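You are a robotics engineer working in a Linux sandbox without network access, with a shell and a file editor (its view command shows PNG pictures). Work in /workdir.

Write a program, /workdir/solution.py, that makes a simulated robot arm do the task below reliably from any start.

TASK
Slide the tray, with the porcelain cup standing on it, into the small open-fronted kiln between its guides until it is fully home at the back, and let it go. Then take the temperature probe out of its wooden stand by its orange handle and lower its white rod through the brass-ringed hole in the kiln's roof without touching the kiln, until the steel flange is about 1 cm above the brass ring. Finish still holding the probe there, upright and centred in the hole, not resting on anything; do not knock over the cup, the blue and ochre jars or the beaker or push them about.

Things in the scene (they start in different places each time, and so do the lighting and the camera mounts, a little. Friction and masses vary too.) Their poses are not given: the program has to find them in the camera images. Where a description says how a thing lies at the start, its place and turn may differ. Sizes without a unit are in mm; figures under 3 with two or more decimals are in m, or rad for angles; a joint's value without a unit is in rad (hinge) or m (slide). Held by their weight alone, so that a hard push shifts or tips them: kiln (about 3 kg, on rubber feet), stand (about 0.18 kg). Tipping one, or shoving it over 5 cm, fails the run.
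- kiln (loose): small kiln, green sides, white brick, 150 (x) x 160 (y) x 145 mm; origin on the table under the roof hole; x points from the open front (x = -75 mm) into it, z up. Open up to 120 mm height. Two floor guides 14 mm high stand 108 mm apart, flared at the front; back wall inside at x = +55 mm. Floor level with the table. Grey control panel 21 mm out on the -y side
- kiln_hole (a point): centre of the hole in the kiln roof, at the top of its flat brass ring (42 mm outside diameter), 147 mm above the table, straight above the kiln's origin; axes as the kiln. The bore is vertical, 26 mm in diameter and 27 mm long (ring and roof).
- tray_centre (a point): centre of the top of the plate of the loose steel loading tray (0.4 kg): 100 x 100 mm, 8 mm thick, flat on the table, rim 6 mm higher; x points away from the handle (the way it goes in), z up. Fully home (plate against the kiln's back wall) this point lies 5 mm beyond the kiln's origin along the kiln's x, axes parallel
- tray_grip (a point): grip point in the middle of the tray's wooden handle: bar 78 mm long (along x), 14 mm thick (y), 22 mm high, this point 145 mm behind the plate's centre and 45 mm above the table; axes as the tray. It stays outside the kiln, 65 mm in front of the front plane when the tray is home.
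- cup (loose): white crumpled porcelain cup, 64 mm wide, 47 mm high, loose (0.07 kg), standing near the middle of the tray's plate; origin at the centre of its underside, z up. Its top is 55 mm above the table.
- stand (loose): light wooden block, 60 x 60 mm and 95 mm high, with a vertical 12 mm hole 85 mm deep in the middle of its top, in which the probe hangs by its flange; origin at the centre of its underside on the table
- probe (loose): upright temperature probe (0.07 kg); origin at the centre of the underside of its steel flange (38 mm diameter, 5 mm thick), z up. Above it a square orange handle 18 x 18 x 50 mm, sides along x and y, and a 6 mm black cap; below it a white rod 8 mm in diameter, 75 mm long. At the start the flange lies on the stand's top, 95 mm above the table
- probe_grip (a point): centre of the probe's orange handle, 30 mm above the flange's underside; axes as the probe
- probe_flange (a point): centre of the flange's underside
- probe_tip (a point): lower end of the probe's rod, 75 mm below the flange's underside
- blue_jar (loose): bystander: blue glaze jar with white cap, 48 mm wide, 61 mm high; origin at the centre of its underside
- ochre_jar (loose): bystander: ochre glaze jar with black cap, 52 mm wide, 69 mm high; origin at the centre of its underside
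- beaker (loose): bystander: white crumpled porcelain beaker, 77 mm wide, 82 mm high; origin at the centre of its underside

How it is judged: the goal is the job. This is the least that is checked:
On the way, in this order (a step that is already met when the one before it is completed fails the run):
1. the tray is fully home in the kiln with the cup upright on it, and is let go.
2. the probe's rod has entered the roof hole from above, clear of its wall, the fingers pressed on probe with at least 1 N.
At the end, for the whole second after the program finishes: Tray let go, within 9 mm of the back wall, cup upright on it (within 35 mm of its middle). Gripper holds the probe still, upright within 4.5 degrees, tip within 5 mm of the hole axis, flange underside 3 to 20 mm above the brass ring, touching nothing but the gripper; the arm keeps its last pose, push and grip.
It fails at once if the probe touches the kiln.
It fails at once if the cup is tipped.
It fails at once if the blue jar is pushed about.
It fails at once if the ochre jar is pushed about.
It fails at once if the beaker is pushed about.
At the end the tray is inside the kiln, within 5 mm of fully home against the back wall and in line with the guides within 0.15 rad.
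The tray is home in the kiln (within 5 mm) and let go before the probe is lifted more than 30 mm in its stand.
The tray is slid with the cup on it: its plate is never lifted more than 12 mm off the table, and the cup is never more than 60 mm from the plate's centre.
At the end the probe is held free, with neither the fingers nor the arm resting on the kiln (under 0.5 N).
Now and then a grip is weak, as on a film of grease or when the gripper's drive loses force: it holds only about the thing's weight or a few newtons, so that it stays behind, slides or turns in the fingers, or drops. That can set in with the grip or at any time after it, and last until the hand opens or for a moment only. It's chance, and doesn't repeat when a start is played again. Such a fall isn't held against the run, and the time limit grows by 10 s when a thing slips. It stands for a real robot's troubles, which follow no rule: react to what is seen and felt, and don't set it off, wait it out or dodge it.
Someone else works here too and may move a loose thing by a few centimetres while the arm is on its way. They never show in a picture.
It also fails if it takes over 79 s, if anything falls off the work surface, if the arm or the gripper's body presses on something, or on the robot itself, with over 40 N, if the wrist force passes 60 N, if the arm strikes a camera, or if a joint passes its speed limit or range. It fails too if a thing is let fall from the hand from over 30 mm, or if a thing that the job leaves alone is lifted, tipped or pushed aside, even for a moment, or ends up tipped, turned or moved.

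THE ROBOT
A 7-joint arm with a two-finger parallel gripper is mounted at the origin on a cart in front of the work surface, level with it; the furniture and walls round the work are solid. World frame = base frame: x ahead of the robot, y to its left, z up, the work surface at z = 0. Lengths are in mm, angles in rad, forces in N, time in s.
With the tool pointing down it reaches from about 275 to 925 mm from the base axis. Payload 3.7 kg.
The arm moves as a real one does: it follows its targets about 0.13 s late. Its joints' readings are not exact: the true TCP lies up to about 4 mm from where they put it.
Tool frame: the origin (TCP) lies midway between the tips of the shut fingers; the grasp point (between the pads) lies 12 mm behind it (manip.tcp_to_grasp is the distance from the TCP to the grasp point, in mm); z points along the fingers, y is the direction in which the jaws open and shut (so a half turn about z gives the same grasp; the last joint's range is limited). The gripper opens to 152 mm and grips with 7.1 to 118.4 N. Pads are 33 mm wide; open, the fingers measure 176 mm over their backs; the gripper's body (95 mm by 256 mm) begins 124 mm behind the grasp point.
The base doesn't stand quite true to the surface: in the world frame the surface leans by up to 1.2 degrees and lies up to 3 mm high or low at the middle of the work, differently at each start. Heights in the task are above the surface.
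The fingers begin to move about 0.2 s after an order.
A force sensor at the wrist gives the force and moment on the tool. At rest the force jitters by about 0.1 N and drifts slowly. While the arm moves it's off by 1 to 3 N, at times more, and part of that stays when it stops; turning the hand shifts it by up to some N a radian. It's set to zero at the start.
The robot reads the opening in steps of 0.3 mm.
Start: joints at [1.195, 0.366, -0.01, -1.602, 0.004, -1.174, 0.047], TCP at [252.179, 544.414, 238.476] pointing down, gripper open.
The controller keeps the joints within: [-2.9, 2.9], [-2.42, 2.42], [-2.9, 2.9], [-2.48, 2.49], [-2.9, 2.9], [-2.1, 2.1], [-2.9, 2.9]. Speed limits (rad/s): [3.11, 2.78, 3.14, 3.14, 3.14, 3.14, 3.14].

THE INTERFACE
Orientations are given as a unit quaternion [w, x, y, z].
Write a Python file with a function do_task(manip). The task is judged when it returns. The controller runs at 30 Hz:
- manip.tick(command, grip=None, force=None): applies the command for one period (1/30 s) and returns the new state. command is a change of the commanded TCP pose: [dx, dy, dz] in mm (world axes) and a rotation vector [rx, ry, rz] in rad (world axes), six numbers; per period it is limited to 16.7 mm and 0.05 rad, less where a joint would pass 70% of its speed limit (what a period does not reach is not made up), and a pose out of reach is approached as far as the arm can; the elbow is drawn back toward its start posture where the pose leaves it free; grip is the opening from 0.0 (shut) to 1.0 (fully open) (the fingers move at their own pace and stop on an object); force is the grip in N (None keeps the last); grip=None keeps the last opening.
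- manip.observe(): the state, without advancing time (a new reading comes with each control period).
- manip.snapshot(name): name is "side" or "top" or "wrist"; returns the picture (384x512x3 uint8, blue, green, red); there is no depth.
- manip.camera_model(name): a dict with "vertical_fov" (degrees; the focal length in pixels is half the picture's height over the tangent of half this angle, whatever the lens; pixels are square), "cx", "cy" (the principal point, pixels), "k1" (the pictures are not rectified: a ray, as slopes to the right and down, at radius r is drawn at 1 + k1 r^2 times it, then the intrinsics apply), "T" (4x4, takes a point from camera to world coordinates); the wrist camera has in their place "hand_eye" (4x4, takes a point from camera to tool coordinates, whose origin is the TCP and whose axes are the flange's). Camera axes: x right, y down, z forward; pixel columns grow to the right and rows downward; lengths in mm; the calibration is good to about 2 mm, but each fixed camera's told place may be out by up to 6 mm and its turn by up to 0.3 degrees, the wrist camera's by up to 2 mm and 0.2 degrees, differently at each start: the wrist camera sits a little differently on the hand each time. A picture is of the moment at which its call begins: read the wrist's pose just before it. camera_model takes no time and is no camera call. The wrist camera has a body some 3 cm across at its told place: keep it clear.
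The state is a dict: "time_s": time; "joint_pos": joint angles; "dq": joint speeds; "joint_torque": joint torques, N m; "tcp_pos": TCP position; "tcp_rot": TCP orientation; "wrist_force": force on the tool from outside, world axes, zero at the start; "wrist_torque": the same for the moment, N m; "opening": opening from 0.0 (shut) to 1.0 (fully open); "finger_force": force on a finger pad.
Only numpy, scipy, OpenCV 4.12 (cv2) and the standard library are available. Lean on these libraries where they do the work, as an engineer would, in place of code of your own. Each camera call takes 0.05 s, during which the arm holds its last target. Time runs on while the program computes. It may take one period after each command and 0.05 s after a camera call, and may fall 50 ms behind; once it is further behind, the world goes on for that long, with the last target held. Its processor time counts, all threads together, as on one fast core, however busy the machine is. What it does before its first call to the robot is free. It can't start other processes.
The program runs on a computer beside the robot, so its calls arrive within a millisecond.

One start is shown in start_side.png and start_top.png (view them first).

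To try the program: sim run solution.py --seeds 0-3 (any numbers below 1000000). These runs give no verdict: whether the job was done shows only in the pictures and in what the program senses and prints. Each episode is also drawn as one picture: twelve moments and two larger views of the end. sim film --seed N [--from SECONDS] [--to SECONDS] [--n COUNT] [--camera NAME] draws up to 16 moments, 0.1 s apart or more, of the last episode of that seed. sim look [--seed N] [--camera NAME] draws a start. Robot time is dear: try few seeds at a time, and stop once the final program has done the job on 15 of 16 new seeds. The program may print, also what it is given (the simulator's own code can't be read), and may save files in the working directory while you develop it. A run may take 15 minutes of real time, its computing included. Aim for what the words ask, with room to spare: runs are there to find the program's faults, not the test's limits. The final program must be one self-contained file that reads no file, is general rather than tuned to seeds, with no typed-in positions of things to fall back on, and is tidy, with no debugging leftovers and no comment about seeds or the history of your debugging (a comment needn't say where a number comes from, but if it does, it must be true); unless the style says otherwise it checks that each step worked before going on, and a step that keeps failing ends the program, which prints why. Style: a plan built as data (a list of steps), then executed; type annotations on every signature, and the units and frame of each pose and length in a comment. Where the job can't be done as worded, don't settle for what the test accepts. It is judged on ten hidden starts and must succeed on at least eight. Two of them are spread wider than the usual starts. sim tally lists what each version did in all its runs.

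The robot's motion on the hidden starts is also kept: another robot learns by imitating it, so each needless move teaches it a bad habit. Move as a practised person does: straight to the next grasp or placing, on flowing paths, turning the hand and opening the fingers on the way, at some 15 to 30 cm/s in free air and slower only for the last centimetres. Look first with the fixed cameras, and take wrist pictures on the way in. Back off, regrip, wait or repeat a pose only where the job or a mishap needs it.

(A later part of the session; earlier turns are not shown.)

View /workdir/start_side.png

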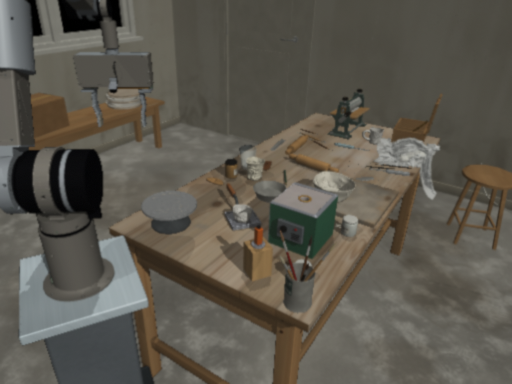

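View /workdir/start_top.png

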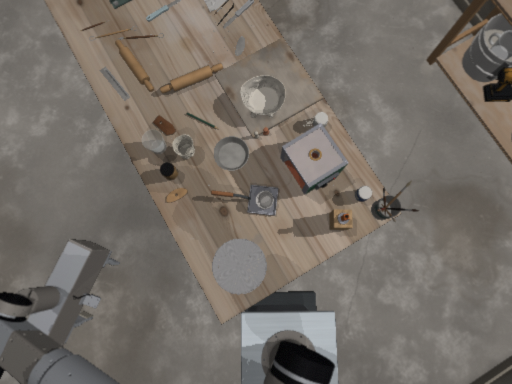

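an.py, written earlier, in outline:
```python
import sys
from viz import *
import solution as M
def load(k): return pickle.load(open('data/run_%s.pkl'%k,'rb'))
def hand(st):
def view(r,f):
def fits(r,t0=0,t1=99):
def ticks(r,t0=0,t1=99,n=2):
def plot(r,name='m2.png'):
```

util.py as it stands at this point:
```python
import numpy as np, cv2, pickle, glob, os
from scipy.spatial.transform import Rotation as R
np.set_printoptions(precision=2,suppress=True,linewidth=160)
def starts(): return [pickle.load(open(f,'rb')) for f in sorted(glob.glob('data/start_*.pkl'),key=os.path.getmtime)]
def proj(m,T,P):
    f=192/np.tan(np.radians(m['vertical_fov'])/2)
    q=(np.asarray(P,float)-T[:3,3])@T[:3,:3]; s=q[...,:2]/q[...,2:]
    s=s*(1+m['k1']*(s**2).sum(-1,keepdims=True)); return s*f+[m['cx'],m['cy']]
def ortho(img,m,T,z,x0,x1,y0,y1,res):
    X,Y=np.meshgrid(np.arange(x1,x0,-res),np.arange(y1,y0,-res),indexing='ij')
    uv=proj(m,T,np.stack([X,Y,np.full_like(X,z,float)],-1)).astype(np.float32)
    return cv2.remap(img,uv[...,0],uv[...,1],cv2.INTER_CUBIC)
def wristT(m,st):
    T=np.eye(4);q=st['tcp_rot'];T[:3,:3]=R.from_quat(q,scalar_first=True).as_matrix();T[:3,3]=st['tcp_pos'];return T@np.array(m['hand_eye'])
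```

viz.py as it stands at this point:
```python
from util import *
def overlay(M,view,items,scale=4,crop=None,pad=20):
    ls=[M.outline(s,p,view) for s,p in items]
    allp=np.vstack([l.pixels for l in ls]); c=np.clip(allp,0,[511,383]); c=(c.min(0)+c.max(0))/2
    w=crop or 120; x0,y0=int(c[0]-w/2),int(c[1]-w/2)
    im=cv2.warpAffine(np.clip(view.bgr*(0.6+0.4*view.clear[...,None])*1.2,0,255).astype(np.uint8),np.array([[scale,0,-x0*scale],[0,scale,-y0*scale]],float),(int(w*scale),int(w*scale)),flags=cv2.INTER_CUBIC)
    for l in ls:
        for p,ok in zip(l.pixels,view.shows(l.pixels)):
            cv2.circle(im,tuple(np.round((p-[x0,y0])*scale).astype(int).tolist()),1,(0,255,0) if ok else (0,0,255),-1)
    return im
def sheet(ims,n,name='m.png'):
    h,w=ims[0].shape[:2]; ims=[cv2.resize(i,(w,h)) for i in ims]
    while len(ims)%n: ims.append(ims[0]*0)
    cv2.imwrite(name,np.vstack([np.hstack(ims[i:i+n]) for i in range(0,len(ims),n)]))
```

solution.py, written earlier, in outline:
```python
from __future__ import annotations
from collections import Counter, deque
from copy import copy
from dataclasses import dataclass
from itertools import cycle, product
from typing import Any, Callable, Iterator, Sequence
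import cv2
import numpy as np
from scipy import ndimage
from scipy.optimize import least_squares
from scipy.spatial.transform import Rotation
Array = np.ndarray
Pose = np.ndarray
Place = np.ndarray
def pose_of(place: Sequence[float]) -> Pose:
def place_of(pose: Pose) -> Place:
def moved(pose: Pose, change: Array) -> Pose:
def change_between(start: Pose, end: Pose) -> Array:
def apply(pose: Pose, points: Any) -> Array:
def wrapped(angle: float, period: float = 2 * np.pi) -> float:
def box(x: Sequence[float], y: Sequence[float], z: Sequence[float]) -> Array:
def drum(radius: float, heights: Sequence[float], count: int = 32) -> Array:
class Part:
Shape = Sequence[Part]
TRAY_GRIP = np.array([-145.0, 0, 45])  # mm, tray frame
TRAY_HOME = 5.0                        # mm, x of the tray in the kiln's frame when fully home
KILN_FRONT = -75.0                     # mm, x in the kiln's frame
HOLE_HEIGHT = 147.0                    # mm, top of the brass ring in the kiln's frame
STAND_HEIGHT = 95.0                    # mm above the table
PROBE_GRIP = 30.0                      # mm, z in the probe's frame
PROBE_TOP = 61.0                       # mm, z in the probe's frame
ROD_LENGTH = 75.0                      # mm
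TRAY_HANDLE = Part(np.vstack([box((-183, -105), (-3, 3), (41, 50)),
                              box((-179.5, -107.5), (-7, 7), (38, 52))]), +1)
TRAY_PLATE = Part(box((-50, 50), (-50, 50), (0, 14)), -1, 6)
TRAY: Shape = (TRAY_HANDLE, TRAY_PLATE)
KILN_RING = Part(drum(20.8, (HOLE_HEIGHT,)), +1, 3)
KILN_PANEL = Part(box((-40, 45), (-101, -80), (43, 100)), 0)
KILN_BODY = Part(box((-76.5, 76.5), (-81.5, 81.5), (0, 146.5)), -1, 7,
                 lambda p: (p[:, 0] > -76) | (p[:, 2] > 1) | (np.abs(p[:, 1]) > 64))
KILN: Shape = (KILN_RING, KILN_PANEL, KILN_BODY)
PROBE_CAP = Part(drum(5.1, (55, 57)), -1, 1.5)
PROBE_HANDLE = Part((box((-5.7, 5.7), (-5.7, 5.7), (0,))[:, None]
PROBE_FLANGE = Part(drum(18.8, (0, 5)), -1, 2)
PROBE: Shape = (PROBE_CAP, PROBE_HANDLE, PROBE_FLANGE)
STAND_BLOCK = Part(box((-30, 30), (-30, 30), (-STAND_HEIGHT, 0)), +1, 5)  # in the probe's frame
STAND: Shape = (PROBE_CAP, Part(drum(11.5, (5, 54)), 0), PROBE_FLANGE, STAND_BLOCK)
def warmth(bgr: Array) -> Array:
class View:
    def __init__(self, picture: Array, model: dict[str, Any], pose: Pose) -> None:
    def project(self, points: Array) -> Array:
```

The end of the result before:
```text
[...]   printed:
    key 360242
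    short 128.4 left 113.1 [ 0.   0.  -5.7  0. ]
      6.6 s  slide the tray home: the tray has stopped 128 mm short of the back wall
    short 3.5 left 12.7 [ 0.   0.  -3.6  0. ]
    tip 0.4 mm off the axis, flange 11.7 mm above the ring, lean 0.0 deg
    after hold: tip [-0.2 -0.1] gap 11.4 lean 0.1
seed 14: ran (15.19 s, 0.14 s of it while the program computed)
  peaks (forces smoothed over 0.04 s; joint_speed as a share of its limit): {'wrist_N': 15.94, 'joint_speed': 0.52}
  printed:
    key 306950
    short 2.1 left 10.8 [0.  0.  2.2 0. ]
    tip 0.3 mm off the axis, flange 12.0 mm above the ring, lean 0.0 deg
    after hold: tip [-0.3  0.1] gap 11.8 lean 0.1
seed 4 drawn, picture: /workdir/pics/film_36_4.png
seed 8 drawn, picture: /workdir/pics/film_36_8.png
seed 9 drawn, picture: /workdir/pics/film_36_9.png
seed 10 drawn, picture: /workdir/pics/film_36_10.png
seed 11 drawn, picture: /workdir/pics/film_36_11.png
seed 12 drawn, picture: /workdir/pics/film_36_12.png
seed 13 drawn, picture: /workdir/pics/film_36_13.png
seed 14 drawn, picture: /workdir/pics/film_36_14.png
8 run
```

```bash
cd /workdir; cat >> an.py <<'E'
def summary(k):
    r=load(k);T=r['ticks'];F=np.array([s['wrist_force'] for s in T]);n=np.linalg.norm(F,axis=1);t=np.array([s['time_s'] for s in T])
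    gap=np.array([s['opening']*152 for s in T]);ff=np.array([s['finger_force'] for s in T]);z=np.array([s['tcp_pos'][2] for s in T])
    tr=(gap<16)&(ff>0)&(z<80);pr=(gap<22)&(ff>0)&(z>80);o=''
    for nm,m in(('tray',tr),('probe',pr)):
        if m.any(): i=np.where(m)[0][n[m].argmax()];o+=' %s maxF %s @%.1f minff %.0f'%(nm,F[i].round(0),t[i],ff[m][1:-1].min())
    if tr.any(): o+=' trayz %.1f..%.1f'%(z[tr].min()-z[tr][0],z[tr].max()-z[tr][0])
    K=[f for f in r['fits'] if f['shape'][:1]==['KILN_RING'] and r['pics'][f['idx']]['name']=='top' and f['share']>.6][-1];W=[f for f in r['fits'] if f['shape'][:1]==['KILN_RING'] and r['pics'][f['idx']]['name']=='wrist' and f['share']>.6]
    if W: o+=' kiln top->wrist %s'%(M.place_of(np.linalg.inv(K['pose'])@W[-1]['pose'])*[1,1,1,57.3]).round(1)
    print(k,o,'j7max %.2f'%max(abs(s['joint_pos'][6]) for s in T))
E
python3 -c "
from an import *
for k in (362143,328872,336891,352220,310166,305924,360242,306950): summary(k)
r=load(360242);fits(r,5,8.2);ticks(r,5.5,6.7,1);plot(r)
r=load(336891);fits(r,5.2,6.5)
r=load(362143);ticks(r,6.3,7.3,1)
"
```

View /workdir/m2.png

```text
362143  tray maxF [-3. 11. 10.] @6.8 minff 16 probe maxF [-0.  2. 25.] @10.1 minff 40 trayz -0.1..3.3 kiln top->wrist [-0.9  1.5  1.  -0.2] j7max 1.84
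328872  tray maxF [-7. 14. 13.] @6.6 minff 60 probe maxF [ 4.  2. -0.] @11.7 minff 40 trayz -1.5..2.7 kiln top->wrist [-2.4  1.3  2.1 -0.3] j7max 1.77
336891  tray maxF [-7. 10.  7.] @7.2 minff 60 probe maxF [-5. -1. -0.] @11.6 minff 29 trayz -2.2..3.3 kiln top->wrist [-2.5  2.  -0.4  0.1] j7max 1.69
352220  tray maxF [-6. 13. 15.] @6.6 minff 60 probe maxF [3. 0. 3.] @11.1 minff 40 trayz -3.5..4.0 kiln top->wrist [-1.1  1.4 -1.9  0.1] j7max 1.72
310166  tray maxF [-8. 12. 13.] @7.6 minff 60 probe maxF [2. 0. 9.] @11.2 minff 40 trayz -1.6..4.2 kiln top->wrist [-1.7 -2.6  7.1 -0. ] j7max 2.28
305924  tray maxF [-9. 14. 18.] @7.2 minff 60 probe maxF [-3.  4. 28.] @10.8 minff 40 trayz -0.1..4.5 kiln top->wrist [-2.7  0.4  5.7  0.3] j7max 1.80
360242  tray maxF [-5. 10. 11.] @8.7 minff 29 probe maxF [ 2.  2. 20.] @12.1 minff 40 trayz -6.2..3.0 kiln top->wrist [-2.8  2.  -4.1  0.1] j7max 2.01
306950  tray maxF [-3.  6. 16.] @3.9 minff 60 probe maxF [3. 1. 2.] @10.9 minff 40 trayz -1.6..4.6 kiln top->wrist [-2.  -1.   4.7 -0.1] j7max 1.59
18 5.19 top RIN+PAN+BOD KILN [649.9  -47.81   4.62 -64.46] 114 1.00 hand [341.6 -44.4  31. ] yaw -1.1 pitch 0.1
19 5.41 wri HAN+PLA TRAY [555.78  96.03   7.8  -64.56] 74 0.95 hand [143.    2.1  30.7] yaw -0.1 pitch 0.0
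20 5.62 top RIN+PAN+BOD KILN [649.9  -47.81   4.62 -64.45] 114 1.00 hand [287.3  -1.8  32.3] yaw -0.1 pitch 0.1
21 5.84 wri HAN+PLA TRAY [597.8   61.39   3.32 -64.41] 75 0.96 hand [143.3   2.1  30.9] yaw -0.1 pitch 0.1
22 5.99 top RIN+PAN+BOD KILN [677.48 -57.41   4.62 -65.88] 25 0.22 hand [270.3 -17.3  28.8] yaw 1.6 pitch -0.0
23 5.99 top RIN+PAN+BOD KILN [633.76 -77.49   4.62 -65.46] 113 0.98 hand [269.4  30.8  28.8] yaw 1.1 pitch -0.0
24 6.04 wri HAN+PLA TRAY [606.84  45.88   2.84 -64.3 ] 75 0.96 hand [143.4   1.8  30.7] yaw -0.1 pitch 0.0
25 6.09 wri HAN+PLA TRAY [606.84  45.7    2.88 -64.34] 75 0.96 hand [143.3   1.8  30.9] yaw -0.1 pitch 0.1
26 6.88 top RIN+PAN+BOD KILN [634.65 -80.3    4.62 -66.46] 115 1.00 hand [305.1  29.6  26.5] yaw 2.2 pitch 0.1
27 7.09 wri HAN+PLA TRAY [577.6   64.39  -0.1  -64.47] 63 0.82 hand [144.7   1.7  30.9] yaw -0.1 pitch 0.1
28 7.31 top RIN+PAN+BOD KILN [634.66 -80.29   4.62 -66.46] 115 1.00 hand [273.    4.6  26.4] yaw 1.1 pitch 0.1
29 7.53 wri HAN+PLA TRAY [592.78   8.28   1.15 -66.3 ] 77 0.97 hand [144.4   1.9  30.8] yaw -0.1 pitch 0.1
30 7.74 top RIN+PAN+BOD KILN [634.65 -80.28   4.62 -66.45] 115 1.00 hand [216.8   2.9  31.1] yaw -0.1 pitch 0.1
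31 7.96 wri HAN+PLA TRAY [616.36 -35.36   3.44 -66.33] 64 0.97 hand [144.4   1.8  30.9] yaw -0.2 pitch 0.1
32 8.18 top RIN+PAN+BOD KILN [634.6  -80.25   4.62 -66.49] 115 1.00 hand [169.1   2.5  27.6] yaw 0.0 pitch 0.1
5.53 [513.5 217.3  38. ] v 148 miss [-2.8  2.7 -4.2] trim [0. 0. 0.] F [ 1.5 -0.1 -4. ] gap 13.6 ff 60.0
5.56 [517.4 215.2  37.7] v 134 miss [-2.5  2.5 -4. ] trim [0. 0. 0.] F [ 1.   0.2 -4.2] gap 13.6 ff 60.0
5.59 [521.2 213.1  37.2] v 130 miss [-2.7  2.7 -3.7] trim [0. 0. 0.] F [ 1.   1.4 -4.4] gap 13.6 ff 60.0
5.62 [524.8 210.9  36.6] v 128 miss [-2.9  2.8 -3.3] trim [0. 0. 0.] F [ 1.2  1.5 -4.1] gap 13.6 ff 60.0
5.71 [531.6 203.9  35. ] v 119 miss [-2.1  2.3 -2.9] trim [0. 0. 0.] F [ 2.5 -0.3 -3.5] gap 13.6 ff 60.0
5.74 [533.3 201.   34.6] v 101 miss [-2.1  2.1 -1.6] trim [0. 0. 0.] F [ 1.4  0.9 -2.7] gap 13.6 ff 60.0
5.78 [534.7 198.   34.3] v 100 miss [-1.4  2.1 -1.3] trim [0. 0. 0.] F [ 1.2  1.6 -2. ] gap 13.6 ff 60.0
5.81 [536.2 194.8  34.1] v 105 miss [-1.3  2.6 -1.1] trim [0. 0. 0.] F [ 0.   2.  -0.4] gap 13.6 ff 60.0
5.84 [537.8 191.6  34. ] v 109 miss [-1.2  2.8 -1. ] trim [0. 0. 0.] F [0.4 2.  0.3] gap 13.6 ff 60.0
5.92 [542.4 182.9  33.7] v 117 miss [-1.   2.2 -1. ] trim [0. 0. 0.] F [ 2.4 -0.1  2.8] gap 13.6 ff 60.0
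5.96 [543.3 180.8  33.6] v  70 miss [-1.4  2.2 -1.2] trim [0. 0. 0.] F [-3.3 12.9  3.6] gap 13.6 ff 60.0
5.99 [544.7 178.7  33.4] v  77 miss [-0.7  1.1 -1.1] trim [0. 0. 0.] F [-2.1 10.3  5. ] gap 13.6 ff 60.0
6.17 [546.4 176.3  33.6] v  16 miss [-0.9  0.5 -1.1] trim [0. 0. 0.] F [2.3 0.2 0.5] gap 13.6 ff 60.0
6.21 [546.1 176.6  33.6] v  14 miss [-1.9  1.7 -0.4] trim [0. 0. 0.] F [1.3 0.4 0.4] gap 13.6 ff 60.0
6.24 [545.8 177.   33.6] v  13 miss [-2.   2.4 -0.2] trim [0. 0. 0.] F [ 1.3 -0.5  0.2] gap 13.6 ff 60.0
6.28 [545.6 177.5  33.6] v  18 miss [-2.6  3.9 -0. ] trim [0. 0. 0.] F [ 1.7 -0.5  0.1] gap 13.6 ff 60.0
6.31 [545.3 178.5  33.6] v  30 miss [-2.5  3.6 -0.1] trim [0. 0. 0.] F [ 1.7 -1.6 -0.3] gap 13.6 ff 60.0
6.34 [544.8 180.2  33.6] v  53 miss [-2.6  3.4 -0.3] trim [0. 0. 0.] F [ 1.8 -1.9 -0.5] gap 13.6 ff 60.0
6.38 [544.  182.7  33.5] v  78 miss [-2.6  2.9 -0.4] trim [0. 0. 0.] F [ 1.9 -2.1  0.1] gap 13.6 ff 60.0
6.41 [543.1 185.8  33.5] v  98 miss [-2.6  2.  -0.5] trim [0. 0. 0.] F [ 2.  -1.1  0.9] gap 13.6 ff 60.0
6.44 [541.9 189.3  33.4] v 112 miss [-2.6  1.1 -0.7] trim [0. 0. 0.] F [ 1.6 -1.6  0.8] gap 13.6 ff 60.0
6.47 [540.5 193.   33.2] v 118 miss [-2.6  0.1 -0.8] trim [0. 0. 0.] F [ 2.9 -0.2  1.6] gap 13.6 ff 60.0
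6.51 [538.5 196.4  32.8] v 119 miss [-2.4 -0.9 -0.8] trim [0. 0. 0.] F [ 2.1 -0.3  3. ] gap 13.6 ff 60.0
6.54 [536.5 199.4  32.5] v 107 miss [-1.7 -1.4 -0.6] trim [0. 0. 0.] F [ 3.  -0.7 11.2] gap 13.6 ff 60.0
6.58 [534.9 201.9  32.1] v  92 miss [-1.  -1.6 -0.4] trim [0. 0. 0.] F [ 2.  -1.1 10.3] gap 13.6 ff 60.0
6.61 [533.6 204.   31.9] v  75 miss [-0.5 -1.6 -0.1] trim [0. 0. 0.] F [ 0.8 -1.  10.6] gap 13.6 ff 60.0
6.64 [532.8 205.7  31.7] v  56 miss [-0.2 -1.6  0. ] trim [0. 0. 0.] F [ 1.2 -1.  10.5] gap 13.6 ff 60.0
6.67 [532.3 207.   31.5] v  41 miss [-0.2 -1.5  0.1] trim [0. 0. 0.] F [ 1.5 -1.1 10.6] gap 13.6 ff 60.0
19 5.28 wri HAN+PLA TRAY [633.44  36.43   2.81 -55.33] 78 0.99 hand [142.5   1.6  32.6] yaw -0.1 pitch 0.1
20 5.50 top RIN+PAN+BOD KILN [703.22 -63.87   0.67 -55.39] 108 0.94 hand [241.5   2.2  33.5] yaw 0.0 pitch 0.1
21 5.72 wri HAN+PLA TRAY [661.31  -1.86   1.23 -55.23] 79 0.99 hand [142.7   1.6  32.5] yaw -0.1 pitch 0.1
22 5.93 top RIN+PAN+BOD KILN [714.03 -83.02   0.67 -55.42] 109 0.94 hand [215.5   4.3  33. ] yaw 0.1 pitch 0.1
23 6.22 top RIN+PAN+BOD KILN [713.98 -83.03   0.67 -55.56] 110 0.95 hand [193.8   3.5  32.5] yaw 0.2 pitch 0.0
24 6.43 wri HAN+PLA TRAY [699.05 -58.05   0.55 -55.21] 49 0.94 hand [142.9   1.5  32.5] yaw -0.2 pitch 0.1
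6.33 [580.3 -23.6  32.4] v  34 miss [-1.7  1.7 -1.4] trim [0. 0. 0.] F [-0.6  2.6  8. ] gap 13.6 ff 60.0
6.36 [580.6 -24.4  32.5] v  27 miss [-1.6  1.5 -1.4] trim [0. 0. 0.] F [-0.8  2.5  7.5] gap 13.6 ff 60.0
6.39 [580.9 -25.2  32.6] v  24 miss [-1.4  1.3 -1.4] trim [0. 0. 0.] F [-0.3  2.4  7.1] gap 13.6 ff 60.0
6.42 [581.2 -25.8  32.6] v  21 miss [-1.3  1.2 -1.4] trim [0. 0. 0.] F [-0.5  2.7  5.9] gap 13.6 ff 60.0
6.46 [581.4 -26.5  32.7] v  22 miss [-1.2  1.  -1.3] trim [0. 0. 0.] F [-0.7  2.6  5.5] gap 13.6 ff 60.0
6.49 [581.7 -27.2  32.8] v  23 miss [-1.2  0.9 -1.3] trim [0. 0. 0.] F [-0.3  2.8  5.3] gap 13.6 ff 60.0
6.53 [582.  -27.9  32.8] v  23 miss [-1.1  0.8 -1.3] trim [0. 0. 0.] F [-0.1  2.7  4.9] gap 13.6 ff 60.0
6.56 [582.3 -28.7  32.9] v  24 miss [-1.1  0.8 -1.3] trim [0. 0. 0.] F [-0.1  2.8  4.7] gap 13.6 ff 60.0
6.59 [582.5 -29.4  32.9] v  23 miss [-1.1  0.8 -1.2] trim [0. 0. 0.] F [-0.6  2.7  4.3] gap 13.6 ff 60.0
6.62 [582.8 -30.1  32.9] v  23 miss [-1.   0.7 -1.2] trim [0. 0. 0.] F [-0.1  2.6  4.4] gap 13.6 ff 60.0
6.66 [583.1 -30.8  32.9] v  23 miss [-1.   0.7 -1.1] trim [0. 0. 0.] F [-0.3  2.3  4.5] gap 13.6 ff 60.0
6.69 [583.4 -31.5  32.9] v  23 miss [-0.9  0.6 -1.1] trim [0. 0. 0.] F [0.  2.4 4.2] gap 13.6 ff 60.0
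6.72 [583.5 -32.   32.9] v  15 miss [-0.9  0.6 -1. ] trim [0. 0. 0.] F [-1.3  9.4  7. ] gap 13.6 ff 60.0
6.76 [583.6 -32.   32.8] v   1 miss [-0.7  0.3 -1. ] trim [0. 0. 0.] F [-2.  11.4  9.1] gap 13.6 ff 60.0
6.79 [583.6 -32.   32.8] v   2 miss [-0.4 -0.5 -0.9] trim [0. 0. 0.] F [-3.1 10.9 10.4] gap 13.6 ff 60.0
6.88 [583.6 -31.9  32.8] v   0 miss [-0.1 -1.3 -0.8] trim [0. 0. 0.] F [-2.8  8.   9.9] gap 13.6 ff 60.0
6.91 [583.6 -31.9  32.7] v   0 miss [ 0.3 -1.9 -0.5] trim [0. 0. 0.] F [-2.6  7.5  9.9] gap 13.6 ff 60.0
6.94 [583.6 -31.9  32.7] v   0 miss [ 0.2 -1.4 -0.3] trim [0. 0. 0.] F [-2.8  7.2 10.2] gap 13.6 ff 60.0
6.97 [583.6 -31.9  32.8] v   1 miss [ 0.1 -0.7 -0.1] trim [0. 0. 0.] F [-2.9  6.3 10.1] gap 13.6 ff 60.0
7.01 [583.6 -31.9  32.7] v   1 miss [ 0.2 -0.9 -0.2] trim [0. 0. 0.] F [-3.1  5.5 10.1] gap 13.6 ff 60.0
7.04 [583.6 -31.9  32.7] v   0 miss [ 0.1 -0.6 -0. ] trim [0. 0. 0.] F [-3.5  4.6 10.3] gap 13.6 ff 60.0
7.08 [583.8 -32.1  32.7] v   8 miss [-0.  -0.1  0.1] trim [0. 0. 0.] F [ 2.8  0.5 -0.4] gap 16.4 ff 0.0
7.11 [583.9 -32.1  32.7] v   1 miss [-0.3  0.   0.1] trim [0. 0. 0.] F [1.  0.5 0.1] gap 21.4 ff 0.0
7.14 [583.9 -32.   32.7] v   4 miss [-0.3  0.1  0.1] trim [0. 0. 0.] F [0.1 0.7 0.1] gap 27.7 ff 0.0
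7.17 [584.  -31.9  32.7] v   3 miss [-0.3 -0.   0.1] trim [0. 0. 0.] F [1.5 0.8 0.4] gap 34.6 ff 0.0
7.21 [584.  -32.   32.6] v   2 miss [-0.4 -0.1  0.1] trim [0. 0. 0.] F [ 1.1  0.5 -0.2] gap 41.1 ff 0.0
7.24 [584.  -32.   32.6] v   3 miss [-0.4 -0.   0.3] trim [0. 0. 0.] F [0.9 0.6 0.1] gap 44.6 ff 0.0
7.28 [584.  -32.1  32.6] v   3 miss [-0.5  0.   0.6] trim [0. 0. 0.] F [2.3 0.6 0.1] gap 46.4 ff 0.0
```

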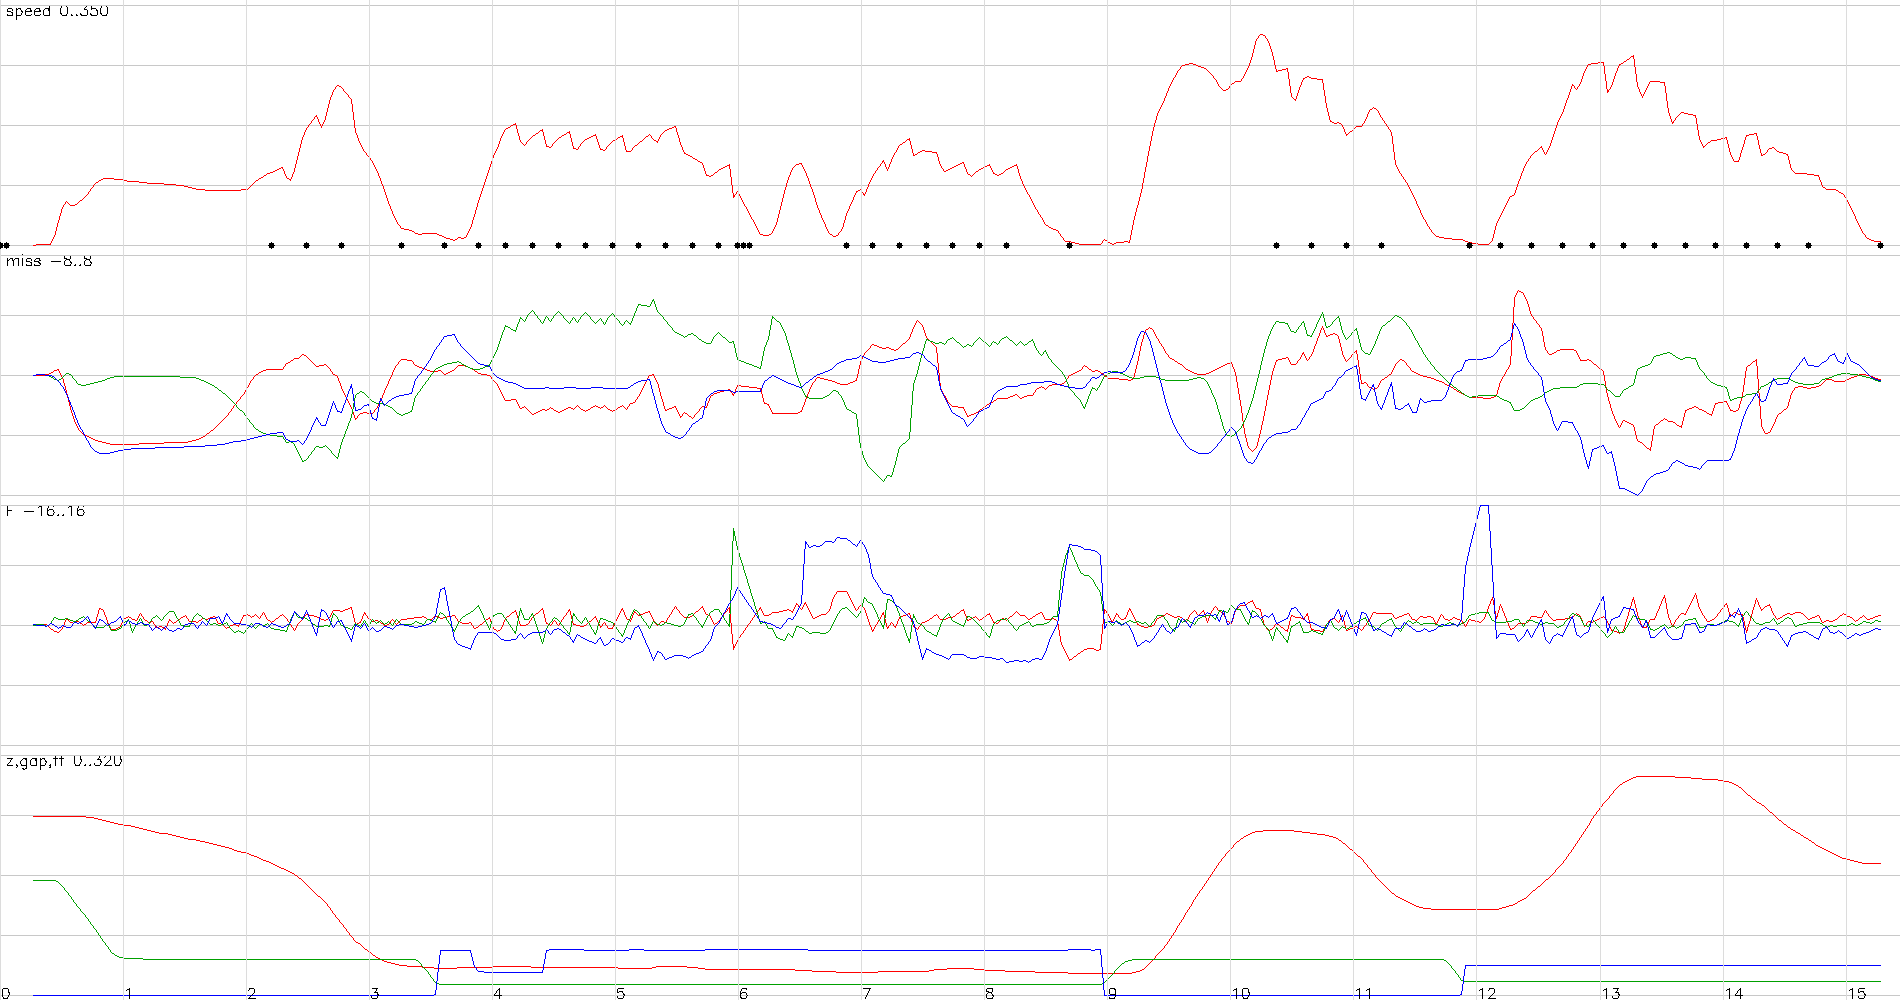

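```bash
cd /workdir; mkdir -p looks; time (for s in $(seq 100 219); do for c in top side; do f=$(sim look --seed $s --camera $c | awk '{print $2}'); mv $f looks/${s}_$c.png; done; done); ls looks | wc -l
```

```bash
cd /workdir; cat > reg.py <<'E'
from util import *
import solution as M
S=starts();sift=cv2.SIFT_create(contrastThreshold=.015);bf=cv2.BFMatcher();cl=cv2.createCLAHE(3,(6,6))
g=lambda im:cv2.resize(cl.apply(cv2.cvtColor(im,cv2.COLOR_BGR2GRAY)),None,fx=2,fy=2,interpolation=cv2.INTER_CUBIC)
ref={}
for c in('top','side'):
  P=[];D=[]
  for d in S[:6]:
    v=M.View(d[c],d[c+'_m'],d[c+'_m']['T']);k,de=sift.detectAndCompute(g(d[c]),None)
    w=cv2.blur(v.warmth,(9,9));p=np.array([v.unproject(np.array(x.pt)/2-.25,0) for x in k]);ok=np.array([w[int(x.pt[1]/2),int(x.pt[0]/2)]>.15 for x in k])&(p[:,0]>150)&(p[:,0]<1700)&(p[:,1]>-400)&(p[:,1]<1000)
    P.append(p[ok]);D.append(de[ok])
  ref[c]=(P,D,v)
out={}
for s in range(100,220):
  d={}
  for c in('top','side'):
    im=cv2.imread('looks/%d_%s.png'%(s,c));k,de=sift.detectAndCompute(g(im),None);A=[];B=[];v=ref[c][2]
    for P,D in zip(*ref[c][:2]):
      for m,n in bf.knnMatch(D,de,k=2):
        if m.distance<.75*n.distance:A.append(P[m.queryIdx]);B.append(np.array(k[m.trainIdx].pt)/2-.25)
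    A,B=np.array(A),np.array(B);H,inl=cv2.findHomography(A[:,:2],B,cv2.RANSAC,2.5);inl=inl.ravel()>0;Ti=np.linalg.inv(v.pose)
    ok,r,t=cv2.solvePnP(A[inl],B[inl],v.matrix,v.lens,cv2.Rodrigues(Ti[:3,:3])[0],Ti[:3,3:].copy(),True)
    Ti=np.eye(4);Ti[:3,:3]=cv2.Rodrigues(r)[0];Ti[:3,3]=t.ravel();d[c]=im;d[c+'_m']=dict(S[0][c+'_m'],T=np.linalg.inv(Ti));d[c+'_n']=inl.sum()
  out[s]=d
print(min(d['top_n'] for d in out.values()),min(d['side_n'] for d in out.values()))
pickle.dump(out,open('data/looks.pkl','wb'))
E
python3 reg.py
cat > t10.py <<'E'
from viz import *
import solution as M,sys
from solution import *
L=pickle.load(open('data/looks.pkl','rb'));rows=[];ims={}
class Man:
  def __init__(s,d):s.d=d
  def observe(s):return dict(time_s=0,tcp_rot=[0,1,0,0],tcp_pos=[0,0,0])
  def snapshot(s,n):return s.d[n]
  def camera_model(s,n):return s.d[n+'_m']
for s,d in L.items():
  j=Job(Man(d))
  try: look_at_scene(j)
  except Setback as e: print(s,e);continue
  top=View(d['top'],d['top_m'],d['top_m']['T'])
  sh=[fit(a,p,[top],FLAT,(2,)).share for a,p in((TRAY,j.tray),(KILN,j.kiln),(STAND,j.stand))]
  st=place_of(np.linalg.inv(j.kiln)@j.tray);cm=clearance_map(j.clutter,j.first_top,j.kiln,j.stand);P=swing(st,cm)
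  room=np.array([(cm(apply(pose_of(p),np.c_[TRAY_DISCS[:,:2],0*TRAY_DISCS[:,0]])[:,:2])-TRAY_DISCS[:,2]).min() for p in P])
  g=apply(j.tray,TRAY_GRIP);t,k,p=map(place_of,(j.tray,j.kiln,j.stand))
  rows.append([s,*t[[0,1]],t[3]*57.3,*k[[0,1]],k[3]*57.3,*p[:2],*sh,room[0],room.min(),room[25:].min(),np.arctan2(g[1],g[0])-t[3],st[0],st[1],st[3]*57.3,np.linalg.norm(np.diff(P[:,:2],axis=0),axis=1).sum()-np.linalg.norm(P[-1,:2]-P[0,:2])])
  im=d['top'].copy();im[j.clutter>0]=im[j.clutter>0]*[1,.6,1];im=cv2.resize(im,None,fx=2.5,fy=2.5,interpolation=cv2.INTER_CUBIC)
  for q in P[::17]:
    T=j.kiln@pose_of(q);cv2.polylines(im,[(top.project(apply(T,[[-50,0,8],[-50,50,8],[50,50,8],[50,-50,8],[-50,-50,8],[-50,0,8],[-184,0,45]]))*2.5).astype(np.int32)],False,(0,255,0))
  cv2.circle(im,tuple((top.project(j.stand[None,:3,3])[0]*2.5).astype(int).tolist()),12,(255,0,0),2)
  im=im[250:700,380:1000].copy();cv2.putText(im,str(s),(5,20),0,.7,(0,255,255),2);ims[s]=im
A=np.array(rows);np.set_printoptions(precision=2,linewidth=220)
print('s tx ty tyaw kx ky kyaw px py shT shK shS room0 min min25 j7 relx rely relyaw detour')
print(np.percentile(A,[0,3,50,97,100],axis=0))
w=A[np.argsort(A[:,14])[:6],0].astype(int).tolist()+A[np.argsort(A[:,9:12].min(1))[:3],0].astype(int).tolist()+A[np.argsort(-A[:,19])[:3],0].astype(int).tolist()
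print(A[[list(A[:,0]).index(i) for i in w]].round(1));sheet([ims[i] for i in w],3)
E
OMP_NUM_THREADS=1 python3 t10.py
```

View /workdir/m.png

```text
240

real	19m38.146s
user	0m16.676s
sys	0m4.845s
```

```text
78 55
207 the kiln is not recognised in the fixed cameras' pictures
s tx ty tyaw kx ky kyaw px py shT shK shS room0 min min25 j7 relx rely relyaw detour
[[ 100.    427.21   18.47 -122.69  583.71 -196.22 -153.55  392.29 -232.4     0.65    0.56    0.48  -23.57  -67.15  -67.15    1.57 -466.33 -321.66  -64.35    0.  ]
 [ 103.54  437.51   23.65 -105.84  600.05 -183.15  -68.78  397.07 -203.91    0.76    0.65    0.65  -20.83  -21.98  -16.14    1.66 -427.43 -148.33  -47.14    0.01]
 [ 159.    486.71  147.01  -87.77  646.28  -79.19  -60.04  431.16 -132.32    0.96    0.87    0.8    26.37    9.      9.      2.05 -269.67  -19.69  -25.75    1.08]
 [ 215.46  560.27  272.36  -57.77  689.82  -12.87  -52.94  483.84  -14.61    1.      1.      0.87   61.38    9.      9.      2.34 -155.5    85.12    8.7    24.71]
 [ 219.    591.26  286.66  -48.79  699.9     3.36  -51.71  497.26   17.92    1.      1.      0.88   76.26    9.      9.      2.48  -54.65  111.34   59.98   48.09]]
[[ 161.   497.5  231.6  -93.6  591.9  -80.7 -153.5  403.2 -122.1    0.7    0.6    0.6   42.   -67.2  -67.2    2.3  -54.6 -321.7   60.    23.6]
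 [ 160.   449.1  233.7  -87.9  649.9 -144.2  -58.7  434.7 -189.4    0.9    0.8    0.8   -1.6  -23.6  -23.6    2.2 -427.2   25.2  -29.3    2. ]
 [ 199.   541.1  259.1  -77.3  675.2  -20.1  -68.4  459.6    2.2    0.9    0.8    0.7    4.5  -19.8  -19.8    2.  -309.   -21.8   -8.9   39.6]
 [ 139.   512.9  216.5  -71.7  669.4   -8.6  -68.6  458.2   17.9    1.     0.9    0.8   24.5  -16.3  -16.3    1.9 -266.6  -63.6   -3.1   43.6]
 [ 172.   457.9  129.1  -94.1  688.4  -20.8  -64.6  497.3 -117.5    1.     0.9    0.8   12.9  -16.   -16.     2.2 -234.3 -144.   -29.5   48.1]
 [ 126.   566.2  155.2  -73.2  599.   -69.8  -52.4  399.9 -140.8    1.     0.9    0.8   27.5   -4.1   -4.1    1.8 -198.3  111.3  -20.8   20. ]
 [ 185.   472.5  168.3  -69.1  638.5  -90.3  -62.9  453.  -180.3    1.     0.8    0.5   16.5    9.     9.     1.8 -305.8  -29.9   -6.2    0.3]
 [ 191.   532.5  149.5  -68.7  662.4 -133.9  -59.8  450.2 -120.5    0.7    0.6    0.6   54.4    9.     9.     1.7 -310.3   30.    -8.8    0.3]
 [ 161.   497.5  231.6  -93.6  591.9  -80.7 -153.5  403.2 -122.1    0.7    0.6    0.6   42.   -67.2  -67.2    2.3  -54.6 -321.7   60.    23.6]
 [ 172.   457.9  129.1  -94.1  688.4  -20.8  -64.6  497.3 -117.5    1.     0.9    0.8   12.9  -16.   -16.     2.2 -234.3 -144.   -29.5   48.1]
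 [ 139.   512.9  216.5  -71.7  669.4   -8.6  -68.6  458.2   17.9    1.     0.9    0.8   24.5  -16.3  -16.3    1.9 -266.6  -63.6   -3.1   43.6]
 [ 199.   541.1  259.1  -77.3  675.2  -20.1  -68.4  459.6    2.2    0.9    0.8    0.7    4.5  -19.8  -19.8    2.  -309.   -21.8   -8.9   39.6]]
```

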